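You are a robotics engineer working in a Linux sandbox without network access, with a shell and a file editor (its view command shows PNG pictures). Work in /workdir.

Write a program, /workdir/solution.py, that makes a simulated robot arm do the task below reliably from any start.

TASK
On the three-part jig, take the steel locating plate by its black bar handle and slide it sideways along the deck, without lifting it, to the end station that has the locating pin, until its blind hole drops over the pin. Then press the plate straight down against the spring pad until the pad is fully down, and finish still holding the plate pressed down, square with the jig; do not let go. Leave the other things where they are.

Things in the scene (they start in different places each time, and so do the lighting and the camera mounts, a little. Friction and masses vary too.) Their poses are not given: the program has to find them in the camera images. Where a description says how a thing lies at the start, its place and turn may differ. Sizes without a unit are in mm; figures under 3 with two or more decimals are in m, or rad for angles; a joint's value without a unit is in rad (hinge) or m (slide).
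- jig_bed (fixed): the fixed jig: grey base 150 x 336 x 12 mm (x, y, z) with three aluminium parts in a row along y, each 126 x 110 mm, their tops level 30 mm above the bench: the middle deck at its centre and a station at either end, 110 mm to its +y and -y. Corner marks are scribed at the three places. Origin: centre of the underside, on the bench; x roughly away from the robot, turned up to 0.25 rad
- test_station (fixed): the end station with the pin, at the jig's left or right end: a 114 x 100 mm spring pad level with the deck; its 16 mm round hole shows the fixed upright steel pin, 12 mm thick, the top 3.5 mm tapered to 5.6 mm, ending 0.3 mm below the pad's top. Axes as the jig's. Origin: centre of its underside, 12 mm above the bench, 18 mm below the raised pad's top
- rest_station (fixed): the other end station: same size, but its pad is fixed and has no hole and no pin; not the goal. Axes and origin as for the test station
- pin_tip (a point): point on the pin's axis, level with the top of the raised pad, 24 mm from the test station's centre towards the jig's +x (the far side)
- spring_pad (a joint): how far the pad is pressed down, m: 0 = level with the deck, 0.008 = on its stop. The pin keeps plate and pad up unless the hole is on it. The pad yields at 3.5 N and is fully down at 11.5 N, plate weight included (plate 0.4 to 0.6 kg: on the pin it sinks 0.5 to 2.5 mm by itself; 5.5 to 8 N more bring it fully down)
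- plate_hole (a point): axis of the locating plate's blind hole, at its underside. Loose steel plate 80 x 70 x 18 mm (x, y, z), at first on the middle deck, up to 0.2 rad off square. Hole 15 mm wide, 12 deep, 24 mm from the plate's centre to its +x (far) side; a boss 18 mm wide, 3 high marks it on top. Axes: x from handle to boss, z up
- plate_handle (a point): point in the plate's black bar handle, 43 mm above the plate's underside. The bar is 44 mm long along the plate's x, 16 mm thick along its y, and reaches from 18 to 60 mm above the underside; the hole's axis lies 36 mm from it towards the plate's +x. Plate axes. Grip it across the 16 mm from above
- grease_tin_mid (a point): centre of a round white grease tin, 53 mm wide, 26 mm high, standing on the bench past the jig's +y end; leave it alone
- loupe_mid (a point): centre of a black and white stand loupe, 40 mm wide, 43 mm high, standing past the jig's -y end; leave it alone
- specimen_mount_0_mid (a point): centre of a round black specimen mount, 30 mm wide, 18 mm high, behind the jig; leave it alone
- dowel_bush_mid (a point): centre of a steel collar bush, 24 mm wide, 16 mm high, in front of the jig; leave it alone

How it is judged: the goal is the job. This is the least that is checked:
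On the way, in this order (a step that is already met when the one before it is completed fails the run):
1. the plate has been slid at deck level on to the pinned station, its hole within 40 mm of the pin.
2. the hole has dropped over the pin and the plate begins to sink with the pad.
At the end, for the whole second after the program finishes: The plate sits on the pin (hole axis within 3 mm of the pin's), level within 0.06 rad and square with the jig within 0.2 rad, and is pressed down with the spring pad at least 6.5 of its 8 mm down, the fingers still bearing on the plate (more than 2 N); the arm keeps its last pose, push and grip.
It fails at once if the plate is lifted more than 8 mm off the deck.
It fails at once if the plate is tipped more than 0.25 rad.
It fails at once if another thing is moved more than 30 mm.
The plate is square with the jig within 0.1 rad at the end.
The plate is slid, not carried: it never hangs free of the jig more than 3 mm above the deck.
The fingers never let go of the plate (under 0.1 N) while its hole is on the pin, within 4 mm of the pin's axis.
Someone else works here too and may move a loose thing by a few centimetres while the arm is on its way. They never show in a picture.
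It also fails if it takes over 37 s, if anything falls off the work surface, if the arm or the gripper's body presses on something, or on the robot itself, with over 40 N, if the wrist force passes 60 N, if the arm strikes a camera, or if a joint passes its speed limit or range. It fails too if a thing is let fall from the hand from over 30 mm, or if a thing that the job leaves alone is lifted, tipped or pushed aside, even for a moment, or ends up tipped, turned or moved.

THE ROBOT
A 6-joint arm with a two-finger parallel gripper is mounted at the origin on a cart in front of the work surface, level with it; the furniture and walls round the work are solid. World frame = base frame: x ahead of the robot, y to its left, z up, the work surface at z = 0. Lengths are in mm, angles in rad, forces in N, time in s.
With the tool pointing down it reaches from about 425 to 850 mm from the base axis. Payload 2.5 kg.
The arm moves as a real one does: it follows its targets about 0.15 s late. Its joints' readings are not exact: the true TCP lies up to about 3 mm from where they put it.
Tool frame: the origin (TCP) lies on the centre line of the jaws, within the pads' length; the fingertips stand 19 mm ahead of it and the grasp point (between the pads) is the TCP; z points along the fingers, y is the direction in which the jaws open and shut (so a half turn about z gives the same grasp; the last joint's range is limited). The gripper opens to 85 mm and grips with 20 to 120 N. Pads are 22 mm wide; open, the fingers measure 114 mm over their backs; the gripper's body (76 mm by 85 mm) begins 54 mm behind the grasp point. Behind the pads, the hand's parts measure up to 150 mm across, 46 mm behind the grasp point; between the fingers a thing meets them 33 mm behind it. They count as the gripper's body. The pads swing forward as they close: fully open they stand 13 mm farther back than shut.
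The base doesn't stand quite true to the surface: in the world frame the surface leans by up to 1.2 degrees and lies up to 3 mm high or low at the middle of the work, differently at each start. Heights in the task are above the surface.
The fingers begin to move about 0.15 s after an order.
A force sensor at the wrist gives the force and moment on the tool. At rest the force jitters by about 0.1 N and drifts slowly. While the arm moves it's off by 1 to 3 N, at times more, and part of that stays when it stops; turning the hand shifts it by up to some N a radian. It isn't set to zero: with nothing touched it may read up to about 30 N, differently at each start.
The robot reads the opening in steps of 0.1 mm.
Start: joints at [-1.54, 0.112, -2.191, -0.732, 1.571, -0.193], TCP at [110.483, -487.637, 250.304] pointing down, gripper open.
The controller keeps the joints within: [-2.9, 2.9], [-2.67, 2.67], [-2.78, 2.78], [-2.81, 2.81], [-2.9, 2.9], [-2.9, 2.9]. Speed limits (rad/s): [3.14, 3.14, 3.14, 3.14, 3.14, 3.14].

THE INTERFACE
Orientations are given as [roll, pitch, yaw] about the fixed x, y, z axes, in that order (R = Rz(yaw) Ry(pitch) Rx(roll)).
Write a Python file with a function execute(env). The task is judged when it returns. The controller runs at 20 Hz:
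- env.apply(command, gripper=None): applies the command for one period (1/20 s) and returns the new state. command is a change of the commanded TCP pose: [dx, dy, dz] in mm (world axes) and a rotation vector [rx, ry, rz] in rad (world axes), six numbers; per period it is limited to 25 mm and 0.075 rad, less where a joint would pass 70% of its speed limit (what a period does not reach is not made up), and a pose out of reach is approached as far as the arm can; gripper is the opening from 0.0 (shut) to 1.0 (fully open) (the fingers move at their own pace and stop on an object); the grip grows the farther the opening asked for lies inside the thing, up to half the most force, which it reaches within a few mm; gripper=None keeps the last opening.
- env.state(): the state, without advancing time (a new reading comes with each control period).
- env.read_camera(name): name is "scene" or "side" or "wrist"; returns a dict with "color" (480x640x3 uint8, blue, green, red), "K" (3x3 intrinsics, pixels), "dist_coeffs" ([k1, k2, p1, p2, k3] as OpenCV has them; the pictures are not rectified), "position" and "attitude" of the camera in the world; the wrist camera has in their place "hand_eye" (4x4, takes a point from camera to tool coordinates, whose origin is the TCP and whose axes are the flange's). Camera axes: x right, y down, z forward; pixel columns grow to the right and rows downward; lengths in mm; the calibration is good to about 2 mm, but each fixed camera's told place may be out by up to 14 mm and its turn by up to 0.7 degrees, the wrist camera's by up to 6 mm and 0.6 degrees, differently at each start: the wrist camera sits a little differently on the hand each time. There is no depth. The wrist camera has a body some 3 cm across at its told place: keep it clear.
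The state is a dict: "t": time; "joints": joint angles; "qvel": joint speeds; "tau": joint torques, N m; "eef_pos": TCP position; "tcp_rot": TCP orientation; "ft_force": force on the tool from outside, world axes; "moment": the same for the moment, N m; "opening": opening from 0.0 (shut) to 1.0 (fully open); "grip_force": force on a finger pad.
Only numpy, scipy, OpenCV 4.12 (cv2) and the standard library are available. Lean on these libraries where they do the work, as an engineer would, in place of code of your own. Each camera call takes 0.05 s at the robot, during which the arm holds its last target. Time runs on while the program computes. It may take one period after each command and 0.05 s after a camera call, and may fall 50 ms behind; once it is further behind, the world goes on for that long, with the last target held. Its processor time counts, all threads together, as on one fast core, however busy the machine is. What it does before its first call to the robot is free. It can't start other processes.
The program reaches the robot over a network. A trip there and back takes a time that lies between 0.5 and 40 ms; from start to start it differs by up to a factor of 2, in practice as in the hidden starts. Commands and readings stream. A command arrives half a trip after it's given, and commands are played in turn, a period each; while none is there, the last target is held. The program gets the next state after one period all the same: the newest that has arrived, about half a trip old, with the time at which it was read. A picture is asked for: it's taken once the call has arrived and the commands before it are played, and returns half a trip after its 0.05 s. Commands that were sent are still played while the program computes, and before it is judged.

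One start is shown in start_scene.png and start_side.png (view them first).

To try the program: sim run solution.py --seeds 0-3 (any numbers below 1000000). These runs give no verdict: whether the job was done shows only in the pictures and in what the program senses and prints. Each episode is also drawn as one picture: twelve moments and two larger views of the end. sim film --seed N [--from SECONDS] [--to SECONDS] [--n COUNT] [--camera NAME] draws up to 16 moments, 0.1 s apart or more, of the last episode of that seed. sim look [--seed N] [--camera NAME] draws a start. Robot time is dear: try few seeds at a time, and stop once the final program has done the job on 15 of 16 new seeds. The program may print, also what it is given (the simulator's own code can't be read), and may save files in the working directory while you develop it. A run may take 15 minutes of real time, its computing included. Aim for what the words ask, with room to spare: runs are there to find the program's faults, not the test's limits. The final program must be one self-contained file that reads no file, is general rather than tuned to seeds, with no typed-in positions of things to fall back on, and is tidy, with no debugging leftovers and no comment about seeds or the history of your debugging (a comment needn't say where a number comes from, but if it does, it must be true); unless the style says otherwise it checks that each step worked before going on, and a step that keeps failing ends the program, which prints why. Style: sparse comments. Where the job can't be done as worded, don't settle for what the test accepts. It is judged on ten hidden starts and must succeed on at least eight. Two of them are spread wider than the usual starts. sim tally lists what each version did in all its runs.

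View /workdir/start_scene.png

View /workdir/start_side.png

```bash
cd /workdir; ls -la; sim --help; python3 -c "import sys,numpy,scipy,cv2;print(sys.version,numpy.__version__,scipy.__version__,cv2.__version__)"; nproc
```

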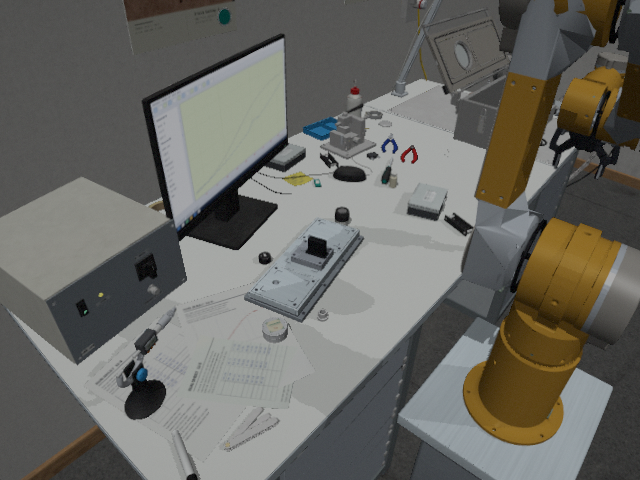

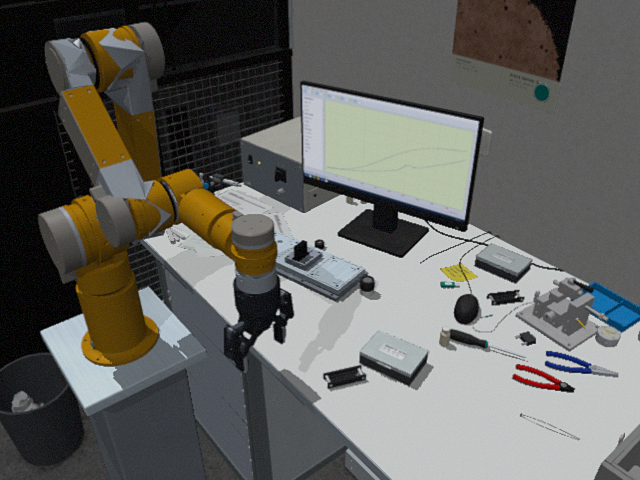

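```text
total 1004
drwxr-xr-x  3 agent agent   4096 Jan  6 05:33 .
drwxr-xr-x 23 root  root    4096 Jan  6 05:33 ..
drwxr-xr-x  2 agent agent   4096 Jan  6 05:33 pics
-rw-r--r--  1 agent agent 458402 Jan  1  1970 start_scene.png
-rw-r--r--  1 agent agent 553217 Jan  1  1970 start_side.png
usage: sim [-h] {run,look,film,tally} ...

positional arguments:
  {run,look,film,tally}

options:
  -h, --help            show this help message and exit
3.13.15 (main, Aug  5 2026, 12:25:43) [GCC 15.3.0] 2.3.5 1.16.1 4.12.0
4
```

```bash
cd /workdir; for c in run look film tally; do sim $c --help; done; ls pics; sim tally
```

```bash
cd /workdir; sim look --seed 1 --camera wrist; sim look --seed 1 --camera scene; sim look --seed 2; ls pics
```

```text
usage: sim run [-h] [--seeds SEEDS] [--film] program

positional arguments:
  program

options:
  -h, --help     show this help message and exit
  --seeds SEEDS
  --film
usage: sim look [-h] [--seed SEED] [--camera CAMERA]

options:
  -h, --help       show this help message and exit
  --seed SEED
  --camera CAMERA
usage: sim film [-h] [--seed SEED] [--from START] [--to STOP] [--n N]
                [--camera CAMERA]

options:
  -h, --help       show this help message and exit
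  --seed SEED
  --from START
  --to STOP
  --n N
  --camera CAMERA
usage: sim tally [-h] [program]

positional arguments:
  program

options:
  -h, --help  show this help message and exit
no runs yet
```

```text
picture: /workdir/pics/look_1.png
picture: /workdir/pics/look_2.png
picture: /workdir/pics/look_3.png
look_1.png
look_2.png
look_3.png
```

View /workdir/pics/look_1.png

View /workdir/pics/look_2.png

View /workdir/pics/look_3.png

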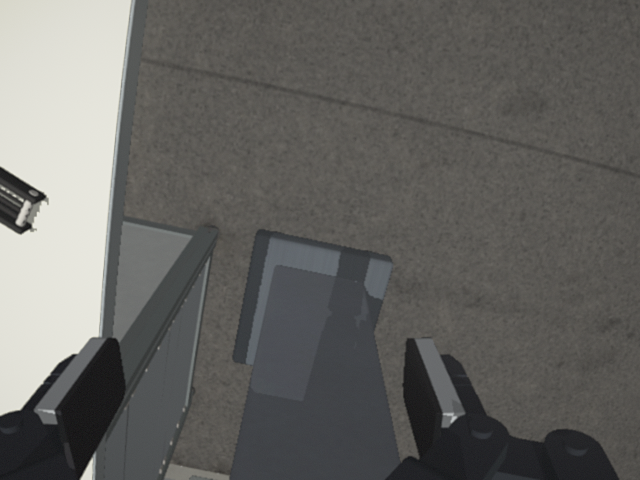

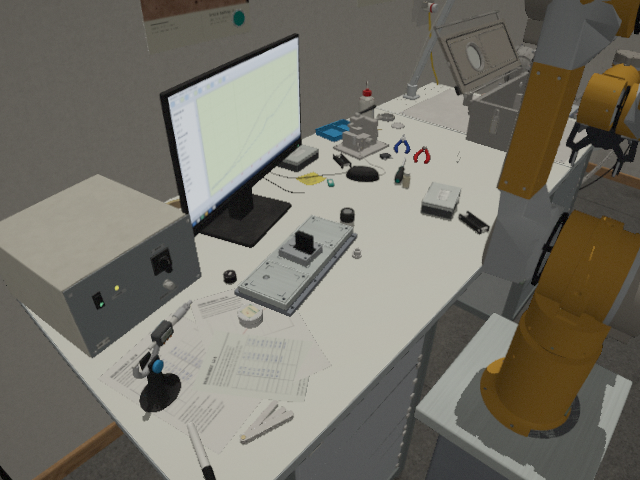

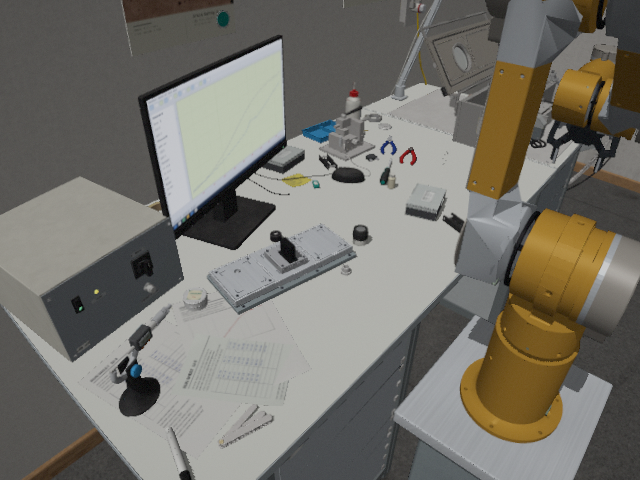

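```bash
mkdir -p /workdir/dev/data; cd /workdir; cat > dev/p0.py <<'E'
import numpy as np, pickle
def execute(env):
    np.set_printoptions(precision=4, suppress=True)
    print(env.state())
    d={}
    for n in ("scene","side","wrist"):
        c=env.read_camera(n); d[n]=c
        print(n,{k:v for k,v in c.items() if k!="color"})
    pickle.dump(d,open("/workdir/dev/data/p0.pkl","wb"))
E
sim run dev/p0.py --seeds 0; ls dev/data
```

```text
seed 0: ran (1.54 s)
  peaks (forces smoothed over 0.04 s; joint_speed as a share of its limit): {'wrist_N': 0.28, 'joint_speed': 0.0}
  printed:
    {'t': 0.0, 'joints': array([-1.5405,  0.1164, -2.1982, -0.7272,  1.5708, -0.1925]), 'qvel': array([ 0.0009, -0.0045,  0.0056, -0.0052, -0.0009,  0.    ]), 'tau': array([ -0.1187, -25.3495,  19.969 ,  -5.7586,  -0.001 ,   0.0036]), 'eef_pos': array([ 110.3563, -483.3057,  243.6435]), 'tcp_rot': array([-3.1384,  0.0164, -1.3479]), 'ft_force': array([  3.1271,   6.0461, -10.1294]), 'moment': array([ 0.206 , -0.0111,  0.0575]), 'grip_force': 0.0, 'opening': 1.000046838407494}
    scene {'K': array([[467.2987,   0.    , 319.3066],
           [  0.    , 467.2987, 243.7594],
           [  0.    ,   0.    ,   1.    ]]), 'dist_coeffs': array([-0.1017,  0.    ,  0.    ,  0.    ,  0.    ]), 'position': array([-59.2191, 597.9065, 721.5582]), 'attitude': array([-2.221 ,  0.0283, -2.4658])}
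    side {'K': array([[584.9305,   0.    , 303.9689],
           [  0.    , 584.9305, 245.5074],
           [  0.    ,   0.    ,   1.    ]]), 'dist_coeffs': array([-0.0538,  0.    ,  0.    ,  0.    ,  0.    ]), 'position': array([ -292.9204, -1149.648 ,   914.367 ]), 'attitude': array([-2.1269,  0.0339, -0.649 ])}
    wrist {'K': array([[498.2616,   0.    , 311.0017],
           [  0.    , 498.2616, 234.6348],
           [  0.    ,   0.    ,   1.    ]]), 'dist_coeffs': array([-0.1125,  0.    ,  0.    ,  0.    ,  0.    ]), 'hand_eye': array([[  -0.0003,   -0.9489,   -0.3155,   81.0302],
           [   1.    ,   -0.0004,    0.0004,   11.5319],
           [  -0.0005,   -0.3155,    0.9489, -124.9556],
           [   0.    ,    0.    ,    0.    ,    1.    ]])}
1 run
p0.pkl
```

```bash
cd /workdir; cat > dev/a0.py <<'E'
import numpy as np,pickle,cv2
from scipy.spatial.transform import Rotation as Ro
d=pickle.load(open("dev/data/p0.pkl","rb"))
for n in ("scene","side"):
    c=d[n]; cv2.imwrite(f"dev/{n}.png",c["color"])
    R=Ro.from_euler("xyz",c["attitude"]).as_matrix()
    # ortho at z=30
    xs=np.arange(1000,300,-1.);ys=np.arange(400,-400,-1.)
    X,Y=np.meshgrid(xs,ys,indexing="ij")
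    P=np.stack([X,Y,np.full_like(X,30)],-1).reshape(-1,3)
    pc=(P-c["position"])@R
    uv,_=cv2.projectPoints(pc,np.zeros(3),np.zeros(3),c["K"],c["dist_coeffs"])
    uv=uv.reshape(X.shape+(2,)).astype(np.float32)
    d[n+"o"]=cv2.remap(c["color"],uv,None,cv2.INTER_CUBIC)
cv2.imwrite("dev/o.png",np.hstack([d["sceneo"],d["sideo"]]))
E
python3 dev/a0.py
```

View /workdir/dev/o.png

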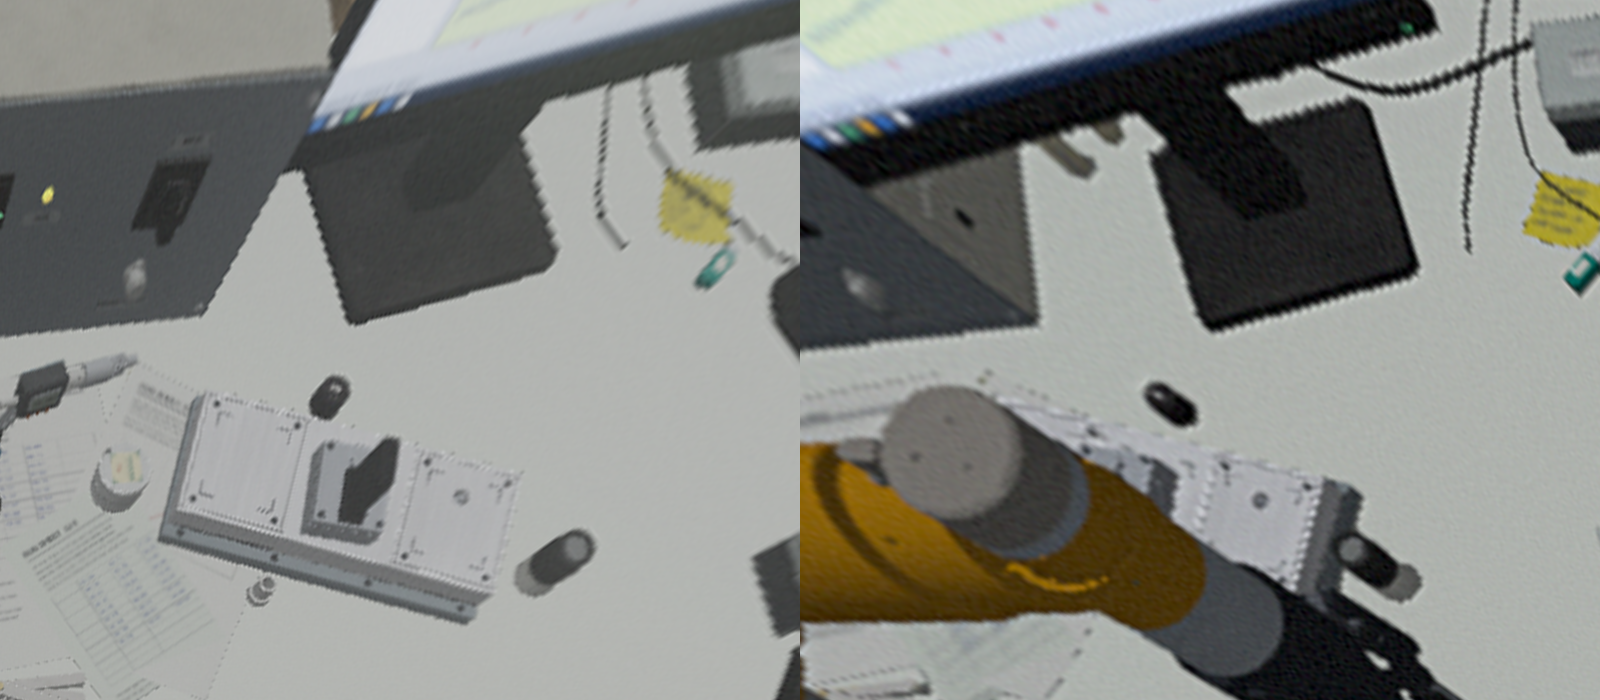

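```bash
cd /workdir; cat > dev/a1.py <<'E'
import numpy as np,pickle,cv2
from scipy.spatial.transform import Rotation as Ro
d=pickle.load(open("dev/data/p0.pkl","rb"))
def ray(c,uv):
    R=Ro.from_euler("xyz",c["attitude"]).as_matrix()
    p=cv2.undistortPoints(np.array([[uv]],float),c["K"],c["dist_coeffs"])[0,0]
    v=R@np.r_[p,1];return c["position"],v/np.linalg.norm(v)
print((cv2.imread("start_scene.png").astype(int)-d["scene"]["color"]).std())
for a,b in [((143,100),(301,82)),((285,34),(482,119)),((178,238),(303,173)),((289,157),(468,230)),((171,221),(296,168))]:
    A=0;B=0
    for o,v in (ray(d["scene"],a),ray(d["side"],b)):
        M=np.eye(3)-np.outer(v,v);A=A+M;B=B+M@o
    print(np.linalg.solve(A,B))
E
python3 dev/a1.py
cat > dev/p1.py <<'E'
import numpy as np, pickle, time
from scipy.spatial.transform import Rotation as Ro
def down(y): return Ro.from_euler("xyz",[np.pi,0,y])
def execute(env):
    np.set_printoptions(precision=3, suppress=True)
    s=env.state()
    P=s["eef_pos"].copy(); R=Ro.from_euler("xyz",s["tcp_rot"])
    log=[];shots=[]
    def step(p,r):
        nonlocal P,R
        s=env.apply(np.r_[p-P,(r*R.inv()).as_rotvec()]);P,R=p,r;log.append((p,r.as_rotvec(),s))
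    def move(p,r,T):
        p0,r0=P,R;n=int(T*20);rv=(r*r0.inv()).as_rotvec()
        a0,a1=np.arctan2(p0[1],p0[0]),np.arctan2(p[1],p[0]);q0,q1=np.hypot(*p0[:2]),np.hypot(*p[:2])
        for i in range(1,n+1):
            u=(1-np.cos(np.pi*i/n))/2
            a=a0+u*(a1-a0);q=q0+u*(q1-q0)
            step(np.array([q*np.cos(a),q*np.sin(a),p0[2]+u*(p[2]-p0[2])]),Ro.from_rotvec(rv*u)*r0)
        for i in range(12): step(P,R)
    def shot(n):
        c=env.read_camera(n);s=env.state();shots.append((n,c,s));print(n,s["t"],P,s["eef_pos"],s["tcp_rot"],s["ft_force"],s["joints"])
    shot("scene");shot("side")
    move(np.array([520.,0,270]),down(0),3);shot("wrist");shot("side");shot("scene")
    move(np.array([500.,80,200]),down(0),1);shot("wrist")
    move(np.array([500.,-80,200]),down(0),1.2);shot("wrist")
    move(np.array([500.,20,150]),down(0),1.2);shot("wrist")
    import os
    k=len([f for f in os.listdir("/workdir/dev/data") if f.startswith("p1")])
    pickle.dump((shots,log),open(f"/workdir/dev/data/p1_{int(abs(shots[0][1]['position'][0])*1000)}.pkl","wb"))
E
sim run dev/p1.py --seeds 0-2; ls dev/data
```

```text
33.948229177853534
[684.85913876 177.86168453 441.25910554]
[ 822.16388664 -345.45543644  434.87335136]
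[679.39403963 182.04479051 150.60355351]
[ 834.70482574 -328.5357835    98.89632445]
[667.89915313 188.38731599 185.16711477]
seed 0: ran (10.75 s)
  peaks (forces smoothed over 0.04 s; joint_speed as a share of its limit): {'wrist_N': 0.95, 'joint_speed': 0.22}
  printed:
    scene 0.0667 [ 110.356 -483.306  243.643] [ 110.378 -483.374  243.762] [-3.138  0.016 -1.348] [ 3.403  5.988 -9.803] [-1.54   0.116 -2.198 -0.727  1.571 -0.192]
    side 0.1417 [ 110.356 -483.306  243.643] [ 110.377 -483.278  243.62 ] [-3.138  0.016 -1.348] [  3.282   6.144 -10.039] [-1.54   0.116 -2.198 -0.727  1.571 -0.193]
    wrist 3.825 [520.   0. 270.] [520.123  -4.423 276.645] [ 3.138 -0.016 -0.   ] [ -1.125   3.719 -10.204] [-0.193  0.108 -2.099 -0.653  1.571 -0.193]
    side 3.9083 [520.   0. 270.] [520.139  -4.398 276.665] [ 3.138 -0.016 -0.   ] [ -0.979   3.829 -10.291] [-0.193  0.108 -2.099 -0.653  1.571 -0.193]
    scene 3.9833 [520.   0. 270.] [520.118  -4.369 276.642] [ 3.138 -0.016 -0.   ] [ -1.052   3.734 -10.165] [-0.193  0.108 -2.099 -0.653  1.571 -0.193]
    wrist 5.6667 [500.  80. 200.] [500.208  75.583 206.781] [ 3.138 -0.017 -0.   ] [-0.944  3.777 -9.921] [-0.039  0.242 -2.254 -0.941  1.568 -0.039]
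    wrist 7.55 [500. -80. 200.] [500.167 -84.223 206.684] [ 3.138 -0.016  0.   ] [ -0.926   4.027 -10.142] [-0.358  0.244 -2.25  -0.94   1.574 -0.358]
    wrist 9.4333 [500.  20. 150.] [500.172  15.576 156.727] [ 3.138 -0.017 -0.   ] [-0.954  3.701 -9.999] [-0.161  0.392 -2.321 -1.159  1.57  -0.161]
seed 1: ran (10.85 s)
  peaks (forces smoothed over 0.04 s; joint_speed as a share of its limit): {'wrist_N': 0.64, 'joint_speed': 0.23}
  printed:
    scene 0.075 [ 110.384 -486.641  249.222] [ 110.381 -486.646  249.236] [-3.141  0.005 -1.348] [ 0.99 -5.68 -2.66] [-1.541  0.112 -2.191 -0.727  1.571 -0.192]
    side 0.1667 [ 110.384 -486.641  249.222] [ 110.38  -486.668  249.255] [-3.141  0.005 -1.348] [ 0.905 -5.598 -2.608] [-1.541  0.112 -2.191 -0.727  1.571 -0.192]
    wrist 3.8583 [520.   0. 270.] [520.113  -1.041 271.08 ] [ 3.141 -0.005 -0.   ] [ 1.711 -2.592 -2.655] [-0.187  0.12  -2.096 -0.65   1.571 -0.187]
    side 3.95 [520.   0. 270.] [520.111  -0.994 271.081] [ 3.141 -0.005  0.   ] [ 1.669 -2.728 -2.719] [-0.187  0.12  -2.096 -0.65   1.571 -0.187]
    scene 4.0417 [520.   0. 270.] [520.105  -1.03  271.092] [ 3.141 -0.005  0.   ] [ 1.631 -2.599 -2.6  ] [-0.187  0.12  -2.096 -0.65   1.571 -0.187]
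    wrist 5.7417 [500.  80. 200.] [500.15   78.934 201.147] [ 3.141 -0.005  0.   ] [ 1.595 -2.519 -2.509] [-0.033  0.256 -2.248 -0.938  1.57  -0.033]
    wrist 7.6417 [500. -80. 200.] [500.116 -80.887 201.07 ] [ 3.141 -0.005  0.   ] [ 1.544 -2.637 -2.575] [-0.351  0.257 -2.247 -0.938  1.572 -0.351]
    wrist 9.5333 [500.  20. 150.] [500.154  18.93  151.165] [ 3.141 -0.005 -0.   ] [ 1.66  -2.772 -2.611] [-0.154  0.406 -2.314 -1.154  1.571 -0.154]
seed 2: ran (10.75 s)
  peaks (forces smoothed over 0.04 s; joint_speed as a share of its limit): {'wrist_N': 0.66, 'joint_speed': 0.23}
  printed:
    scene 0.0667 [ 110.498 -486.615  249.22 ] [ 110.502 -486.614  249.219] [-3.141  0.005 -1.348] [-0.305 -2.123 -8.64 ] [-1.54   0.112 -2.191 -0.727  1.571 -0.192]
    side 0.15 [ 110.498 -486.615  249.22 ] [ 110.495 -486.63   249.245] [-3.141  0.005 -1.348] [-0.276 -2.184 -8.678] [-1.54   0.112 -2.191 -0.727  1.571 -0.192]
    wrist 3.8333 [520.   0. 270.] [519.992  -1.092 271.087] [ 3.141 -0.005 -0.   ] [-0.385 -1.353 -8.551] [-0.187  0.12  -2.097 -0.65   1.571 -0.187]
    side 3.9083 [520.   0. 270.] [519.997  -1.057 271.107] [ 3.141 -0.005 -0.   ] [-0.324 -1.392 -8.553] [-0.187  0.12  -2.097 -0.65   1.571 -0.187]
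    scene 3.9917 [520.   0. 270.] [519.991  -1.028 271.082] [ 3.141 -0.005 -0.   ] [-0.31  -1.372 -8.632] [-0.187  0.12  -2.097 -0.65   1.571 -0.187]
    wrist 5.675 [500.  80. 200.] [500.037  78.915 201.149] [ 3.141 -0.005 -0.   ] [-0.499 -1.342 -8.643] [-0.033  0.256 -2.248 -0.938  1.57  -0.033]
    wrist 7.5583 [500. -80. 200.] [500.017 -80.926 201.09 ] [ 3.141 -0.005  0.   ] [-0.527 -1.077 -8.589] [-0.351  0.257 -2.247 -0.938  1.571 -0.351]
    wrist 9.4417 [500.  20. 150.] [500.032  18.907 151.16 ] [ 3.141 -0.005 -0.   ] [-0.272 -1.322 -8.602] [-0.154  0.406 -2.314 -1.154  1.571 -0.154]
seed 0 drawn, picture: /workdir/pics/film_4_0.png
seed 1 drawn, picture: /workdir/pics/film_4_1.png
seed 2 drawn, picture: /workdir/pics/film_4_2.png
3 run
p0.pkl
p1_28069.pkl
p1_59219.pkl
p1_69218.pkl
```

```bash
cd /workdir; cat > dev/a2.py <<'E'
import numpy as np,pickle,cv2,glob
for f in glob.glob("dev/data/p1_*.pkl"):
    sh,log=pickle.load(open(f,"rb"))
    w=[c["color"] for n,c,s in sh if n=="wrist"]
    cv2.imwrite(f[:-4]+".png",np.vstack([np.hstack(w[:2]),np.hstack(w[2:])]))
    print(f,[c["hand_eye"] for n,c,s in sh if n=="wrist"][0],[(c["K"],c["dist_coeffs"]) for n,c,s in sh if n=="wrist"][0])
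E
python3 dev/a2.py
```

View /workdir/dev/data/p1_59219.png

View /workdir/dev/data/p1_28069.png

View /workdir/dev/data/p1_69218.png

View /workdir/pics/film_4_0.png

```text
dev/data/p1_28069.pkl [[-3.01662028e-04 -9.48935739e-01 -3.15469288e-01  8.10291534e+01]
 [ 9.99999823e-01 -4.48060872e-04  3.91540493e-04  1.15400607e+01]
 [-5.12896212e-04 -3.15469114e-01  9.48935707e-01 -1.24952706e+02]
 [ 0.00000000e+00  0.00000000e+00  0.00000000e+00  1.00000000e+00]] (array([[498.26155751,   0.        , 311.00171287],
       [  0.        , 498.26155751, 234.63475165],
       [  0.        ,   0.        ,   1.        ]]), array([-0.11250412,  0.        ,  0.        ,  0.        ,  0.        ]))
dev/data/p1_69218.pkl [[-3.01662028e-04 -9.48935739e-01 -3.15469288e-01  8.10362878e+01]
 [ 9.99999823e-01 -4.48060872e-04  3.91540493e-04  1.15499872e+01]
 [-5.12896212e-04 -3.15469114e-01  9.48935707e-01 -1.24949027e+02]
 [ 0.00000000e+00  0.00000000e+00  0.00000000e+00  1.00000000e+00]] (array([[498.26155751,   0.        , 311.00171287],
       [  0.        , 498.26155751, 234.63475165],
       [  0.        ,   0.        ,   1.        ]]), array([-0.11250412,  0.        ,  0.        ,  0.        ,  0.        ]))
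dev/data/p1_59219.pkl [[-3.01662028e-04 -9.48935739e-01 -3.15469288e-01  8.10301960e+01]
 [ 9.99999823e-01 -4.48060872e-04  3.91540493e-04  1.15319243e+01]
 [-5.12896212e-04 -3.15469114e-01  9.48935707e-01 -1.24955600e+02]
 [ 0.00000000e+00  0.00000000e+00  0.00000000e+00  1.00000000e+00]] (array([[498.26155751,   0.        , 311.00171287],
       [  0.        , 498.26155751, 234.63475165],
       [  0.        ,   0.        ,   1.        ]]), array([-0.11250412,  0.        ,  0.        ,  0.        ,  0.        ]))
```

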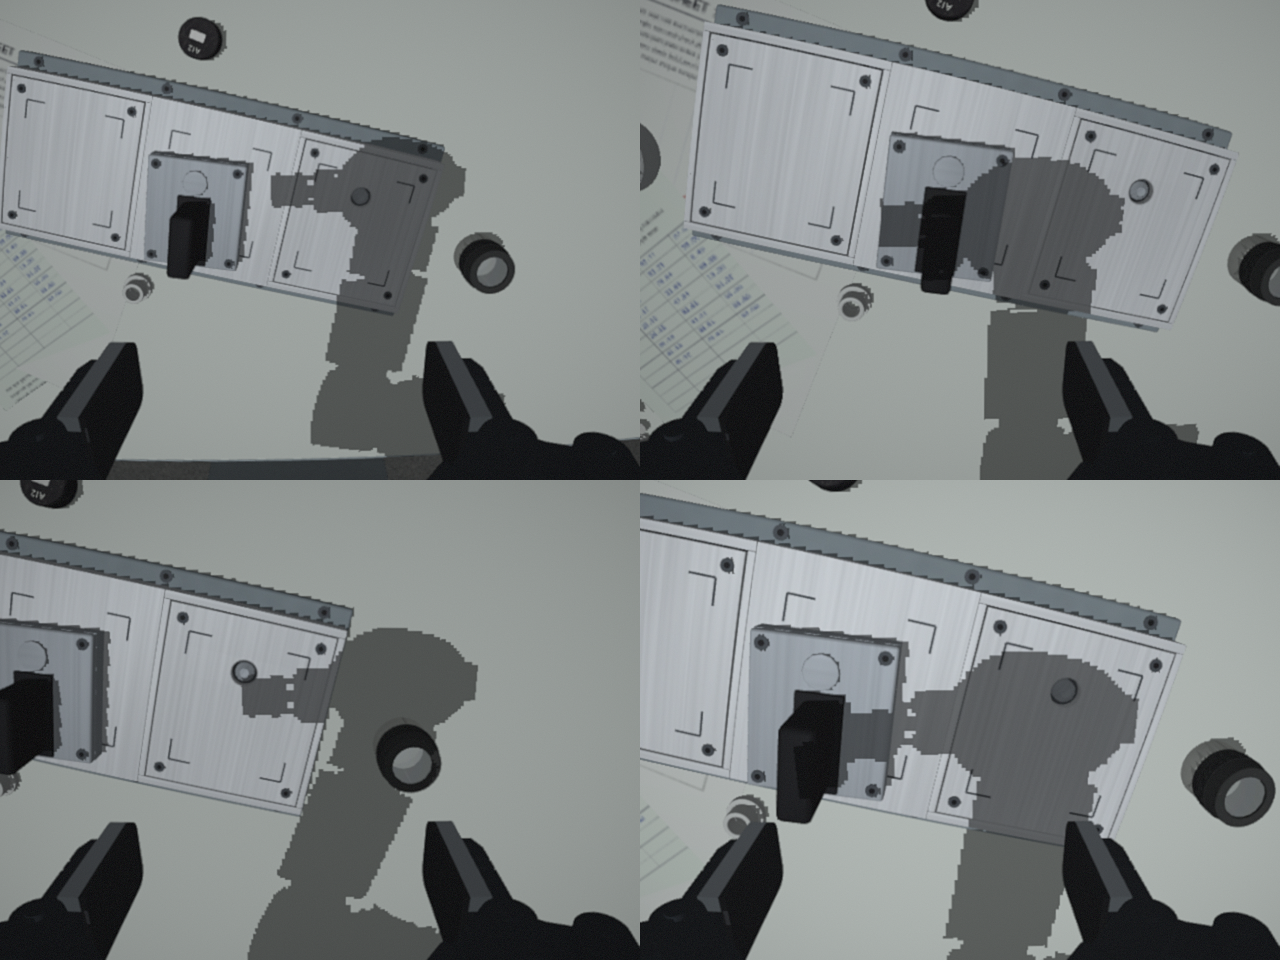

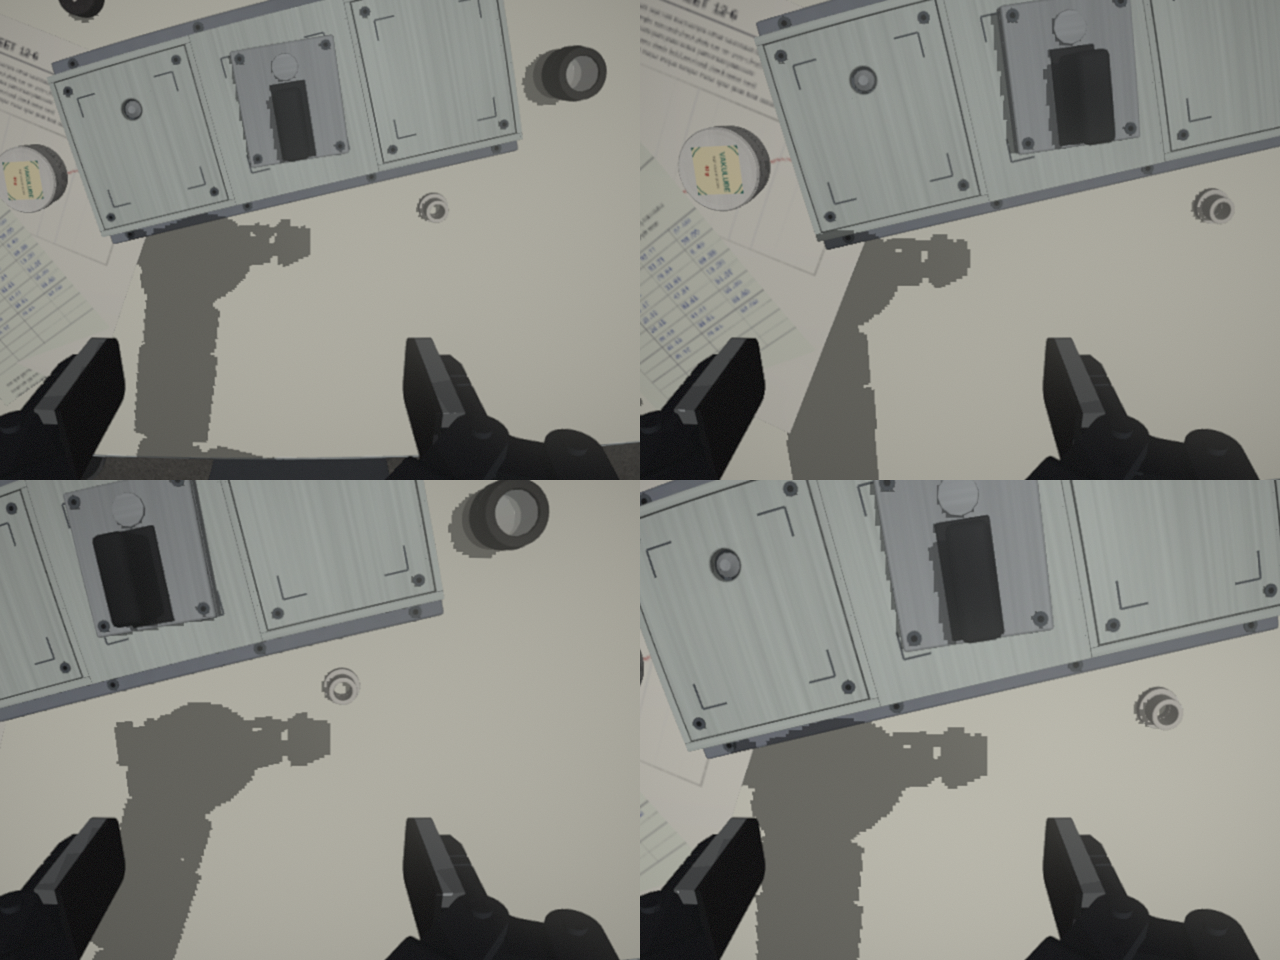

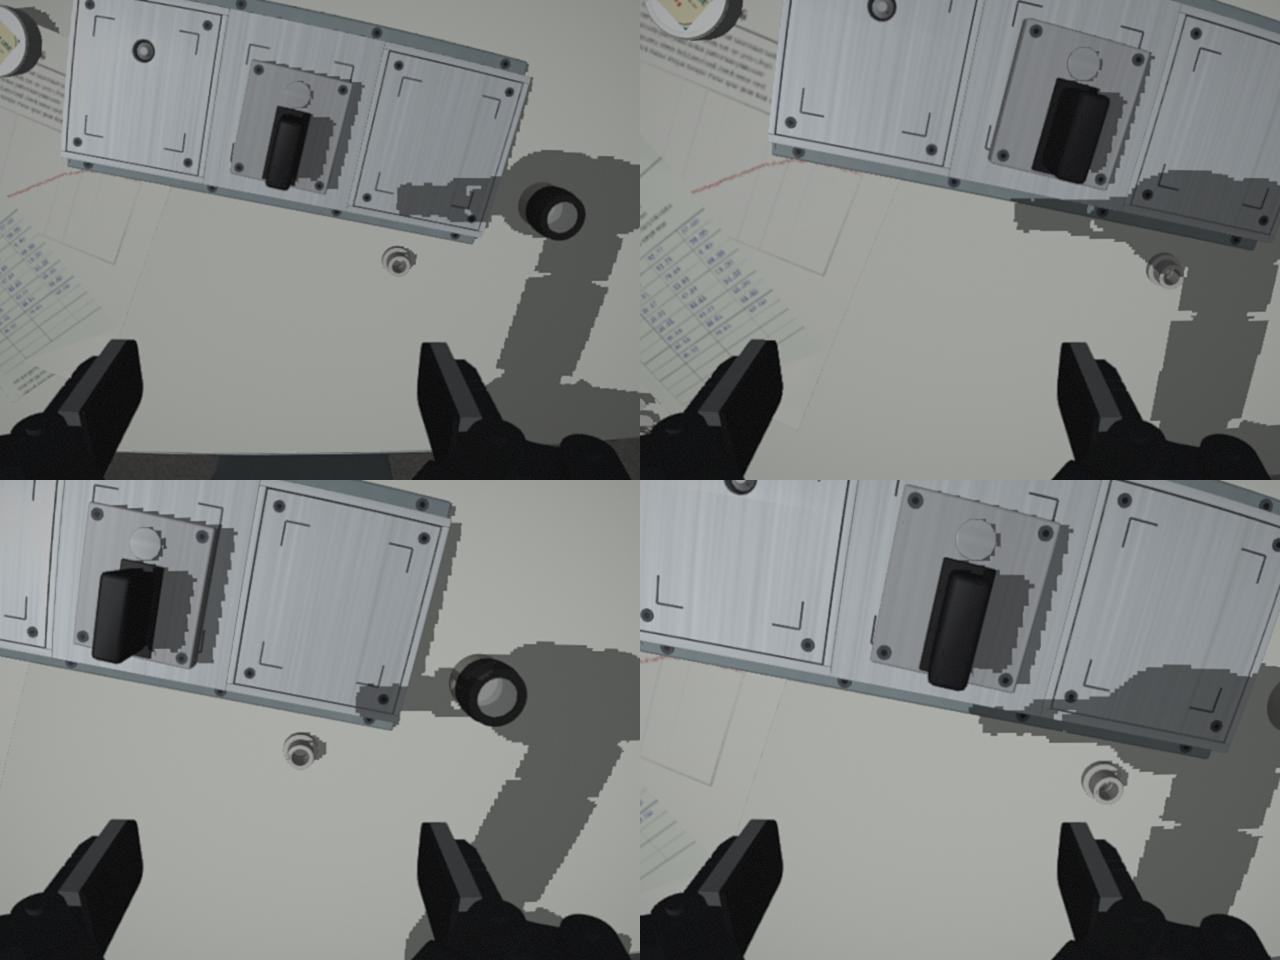

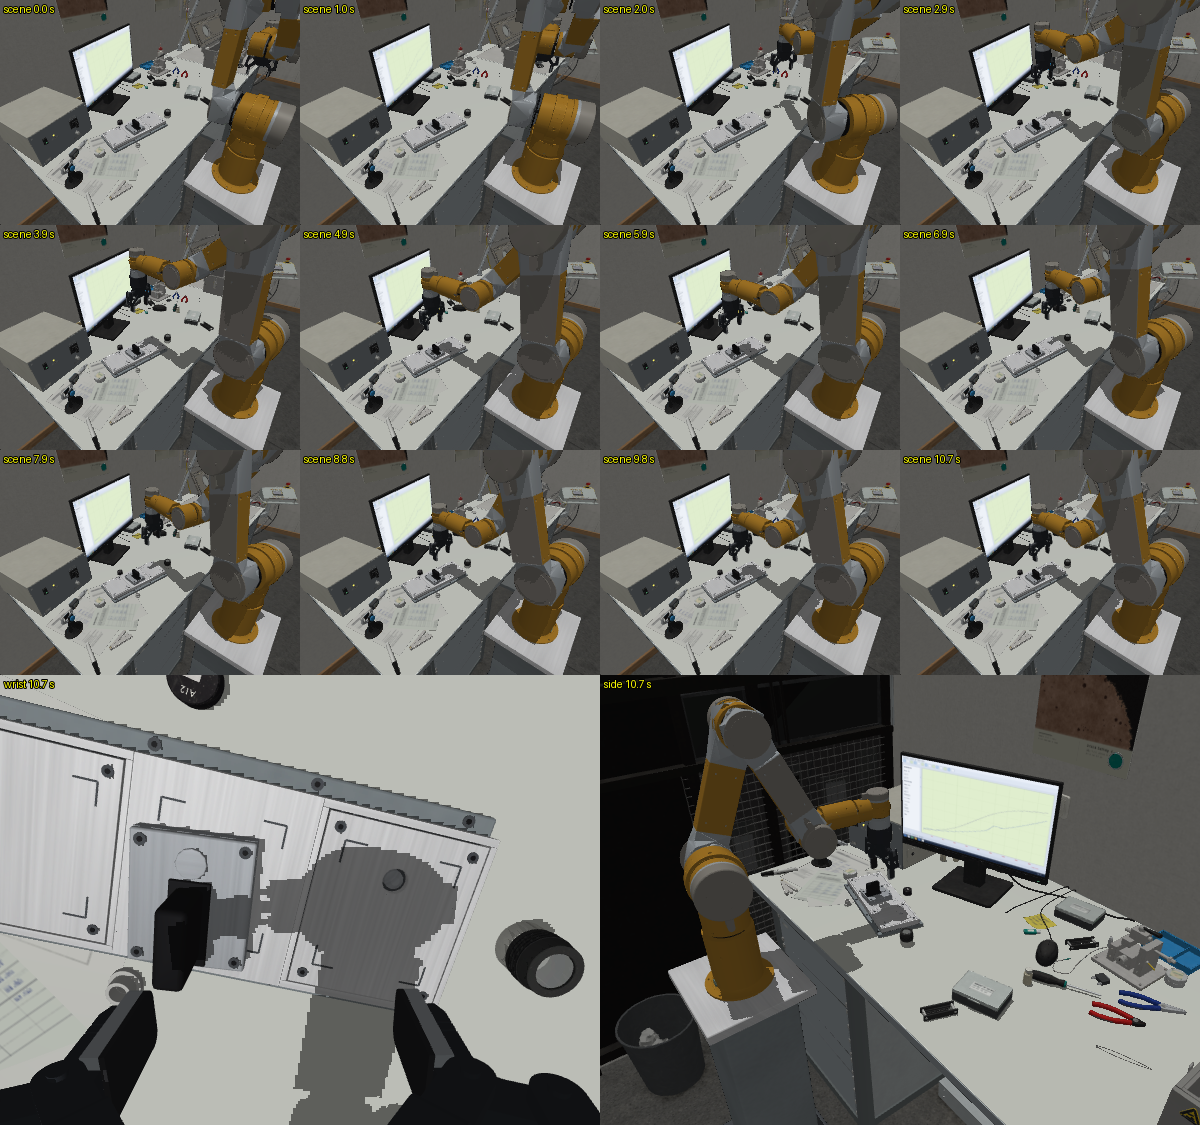

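```bash
cd /workdir; cat > dev/a3.py <<'E'
import numpy as np,pickle,cv2,glob
from scipy.spatial.transform import Rotation as Ro
out=[]
for f,i in [("dev/data/p1_59219.pkl",3),("dev/data/p1_69218.pkl",3)]:
    sh,log=pickle.load(open(f,"rb"))
    n,c,s=[x for x in sh if x[0]=="wrist"][i]
    im=c["color"]
    out.append(cv2.resize(im[0:360,80:560],None,fx=2.5,fy=2.5,interpolation=cv2.INTER_CUBIC))
cv2.imwrite("dev/o.png",np.vstack(out))
sh,log=pickle.load(open("dev/data/p1_59219.pkl","rb"))
for p,r,s in log[:75:2]: print(round(s["t"],3),p.round(1),s["eef_pos"].round(1),s["ft_force"].round(1))
for p,r,s in log[72:104]: print(round(s["t"],3),p.round(2),s["eef_pos"].round(2),s["ft_force"].round(1))
E
python3 dev/a3.py; for s in 3 4 5 6 7 8 9 10 11; do sim look --seed $s --camera scene; done
```

View /workdir/dev/o.png

```text
0.192 [ 110.8 -483.2  243.7] [ 110.4 -483.4  243.8] [ 3.1  6.1 -9.8]
0.292 [ 114.4 -482.5  243.8] [ 110.4 -483.3  243.6] [  3.2   5.9 -10.2]
0.392 [ 121.5 -481.   244.1] [ 111.7 -483.4  244.1] [  2.1   6.  -10.1]
0.492 [ 132.1 -478.7  244.5] [ 116.5 -484.1  246.7] [ 2.8  6.2 -9.8]
0.592 [ 145.9 -475.2  245.1] [ 124.9 -483.4  248.8] [  1.4   6.2 -10.7]
0.692 [ 162.7 -470.3  245.8] [ 136.6 -481.4  250.4] [  1.6   6.4 -10.2]
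0.792 [ 182.3 -463.9  246.6] [ 151.4 -478.1  251.8] [  1.7   6.3 -10.7]
0.892 [ 204.3 -455.6  247.5] [ 169.1 -472.7  252.5] [  1.7   5.  -11.2]
0.992 [ 228.3 -445.1  248.5] [ 189.3 -465.8  253.4] [  1.9   6.3 -10.6]
1.092 [ 253.8 -432.2  249.6] [ 211.9 -456.8  254.3] [  1.7   5.9 -10.1]
1.192 [ 280.3 -416.9  250.8] [ 236.2 -445.7  255.3] [  2.2   5.6 -10.3]
1.292 [ 307.3 -398.9  252.1] [ 262.  -432.1  256.5] [  0.5   5.2 -10.3]
1.392 [ 334.1 -378.3  253.4] [ 288.6 -416.1  257.7] [  1.6   6.8 -10.5]
1.492 [ 360.3 -355.3  254.8] [ 315.5 -397.3  258.9] [ 1.9  6.5 -9.8]
1.592 [ 385.2 -330.   256.1] [ 342.1 -376.1  260.2] [ 0.6  6.7 -9.4]
1.692 [ 408.5 -302.8  257.5] [ 367.9 -352.4  261.6] [  1.1   4.9 -10.8]
1.792 [ 429.8 -274.2  258.9] [ 392.3 -326.6  262.9] [ -0.6   5.9 -10.8]
1.892 [ 448.7 -244.5  260.2] [ 415.  -299.   264.3] [ 2.1  5.4 -9.8]
1.992 [ 465.2 -214.4  261.5] [ 435.6 -270.   265.7] [ 0.8  5.8 -9.8]
2.092 [ 479.1 -184.5  262.8] [ 453.8 -240.2  267. ] [  0.4   5.4 -10.2]
2.192 [ 490.5 -155.2  264. ] [ 469.5 -210.1  268.3] [ -0.8   5.3 -10.4]
2.292 [ 499.5 -127.3  265.1] [ 482.7 -180.3  269.5] [ 1.   5.6 -9.5]
2.392 [ 506.4 -101.2  266.1] [ 493.4 -151.3  270.6] [ -0.8   4.  -10.8]
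2.492 [511.5 -77.3 267.1] [ 501.8 -123.8  271.7] [ -1.6   4.9 -10.7]
2.592 [515.  -56.1 267.9] [508.2 -98.2 272.7] [-1.5  4.3 -9.9]
2.692 [517.3 -38.  268.6] [512.7 -75.  273.5] [ -1.1   4.6 -10.4]
2.792 [518.7 -23.2 269.1] [515.8 -54.7 274.3] [ -0.3   4.7 -11.2]
2.892 [519.5 -11.9 269.6] [517.8 -37.5 275. ] [-0.8  3.3 -9.6]
2.992 [519.8  -4.3 269.8] [519.  -23.9 275.5] [ -1.    3.2 -10. ]
3.092 [ 5.2e+02 -5.0e-01  2.7e+02] [519.6 -14.  276. ] [-0.7  5.3 -9.9]
3.192 [520.   0. 270.] [520.   -7.8 276.4] [ -1.    3.8 -10. ]
3.292 [520.   0. 270.] [520.1  -5.2 276.6] [ -1.    4.  -10.2]
3.392 [520.   0. 270.] [520.1  -4.8 276.6] [ -1.    3.7 -10.1]
3.492 [520.   0. 270.] [520.1  -4.7 276.6] [ -1.1   3.8 -10.2]
3.592 [520.   0. 270.] [520.1  -4.6 276.6] [ -1.1   3.8 -10.2]
3.692 [520.   0. 270.] [520.1  -4.5 276.7] [ -1.1   3.7 -10.2]
4.033 [5.199e+02 5.000e-01 2.696e+02] [520.1  -4.4 276.7] [ -1.2   3.8 -10.1]
4.133 [519.2   4.5 266.2] [520.1  -4.2 276.7] [ -1.    3.1 -10.1]
4.033 [5.1992e+02 5.1000e-01 2.6957e+02] [520.13  -4.35 276.65] [ -1.2   3.8 -10.1]
4.083 [519.66   2.02 268.29] [520.13  -4.33 276.66] [ -1.1   3.7 -10.2]
4.133 [519.24   4.49 266.19] [520.13  -4.24 276.65] [ -1.    3.1 -10.1]
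4.183 [518.64   7.86 263.32] [520.14  -3.74 276.66] [ -0.9   3.  -10.3]
4.233 [517.86  12.03 259.75] [520.32  -2.55 276.62] [-1.   2.9 -9.4]
4.283 [516.91  16.91 255.57] [ 5.2031e+02 -3.9000e-01  2.7542e+02] [-0.7  3.4 -9.3]
4.333 [515.79  22.35 250.89] [519.62   2.64 272.53] [-1.2  3.4 -9.7]
4.383 [514.51  28.23 245.82] [518.63   6.58 268.61] [ -2.    4.2 -10. ]
4.433 [513.1   34.39 240.48] [517.58  11.15 264.25] [ -1.5   3.6 -10. ]
4.483 [511.57  40.67 235.  ] [516.47  16.33 259.58] [ -1.    4.  -10.6]
4.533 [509.96  46.91 229.52] [515.28  21.94 254.68] [ -0.4   4.5 -10.5]
4.583 [508.32  52.98 224.18] [513.97  27.88 249.53] [ -0.6   3.5 -10.3]
4.633 [506.69  58.7  219.11] [512.51  34.02 244.16] [ -0.2   4.  -10.3]
4.683 [505.14  63.96 214.43] [510.94  40.18 238.73] [-1.4  2.2 -9.6]
4.733 [503.7   68.63 210.25] [509.31  46.23 233.35] [-0.4  3.4 -9.4]
4.783 [502.44  72.6  206.68] [507.68  52.04 228.21] [ -1.3   3.4 -10.5]
4.833 [501.41  75.79 203.81] [506.07  57.42 223.36] [ -0.9   3.9 -10.8]
4.883 [500.64  78.11 201.71] [504.57  62.28 218.98] [-0.6  3.4 -9.9]
4.933 [500.16  79.52 200.43] [503.23  66.49 215.17] [ -0.4   4.9 -10.1]
4.983 [500.  80. 200.] [502.06  69.96 211.99] [ -0.4   4.1 -10. ]
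5.033 [500.  80. 200.] [501.2   72.51 209.62] [ -0.9   4.  -10.8]
5.083 [500.  80. 200.] [500.61  74.19 208.04] [ -1.    4.  -10.9]
5.133 [500.  80. 200.] [500.37  75.04 207.29] [ -1.5   3.8 -10.8]
5.183 [500.  80. 200.] [500.42  75.36 207.16] [ -1.    3.6 -10.3]
5.233 [500.  80. 200.] [500.51  75.44 207.23] [ -0.9   3.6 -10. ]
5.283 [500.  80. 200.] [500.53  75.45 207.25] [ -0.9   3.7 -10.1]
5.333 [500.  80. 200.] [500.5   75.44 207.23] [ -1.    3.7 -10. ]
5.383 [500.  80. 200.] [500.43  75.46 207.12] [ -1.    3.8 -10. ]
5.433 [500.  80. 200.] [500.37  75.46 207.05] [ -1.    3.8 -10.1]
5.483 [500.  80. 200.] [500.32  75.46 206.97] [ -1.    3.7 -10. ]
5.533 [500.  80. 200.] [500.3   75.46 206.91] [ -0.9   3.7 -10.1]
5.583 [500.  80. 200.] [500.25  75.47 206.84] [ -1.    3.7 -10. ]
picture: /workdir/pics/look_4.png
picture: /workdir/pics/look_5.png
picture: /workdir/pics/look_6.png
picture: /workdir/pics/look_7.png
picture: /workdir/pics/look_8.png
picture: /workdir/pics/look_9.png
picture: /workdir/pics/look_10.png
picture: /workdir/pics/look_11.png
picture: /workdir/pics/look_12.png
```

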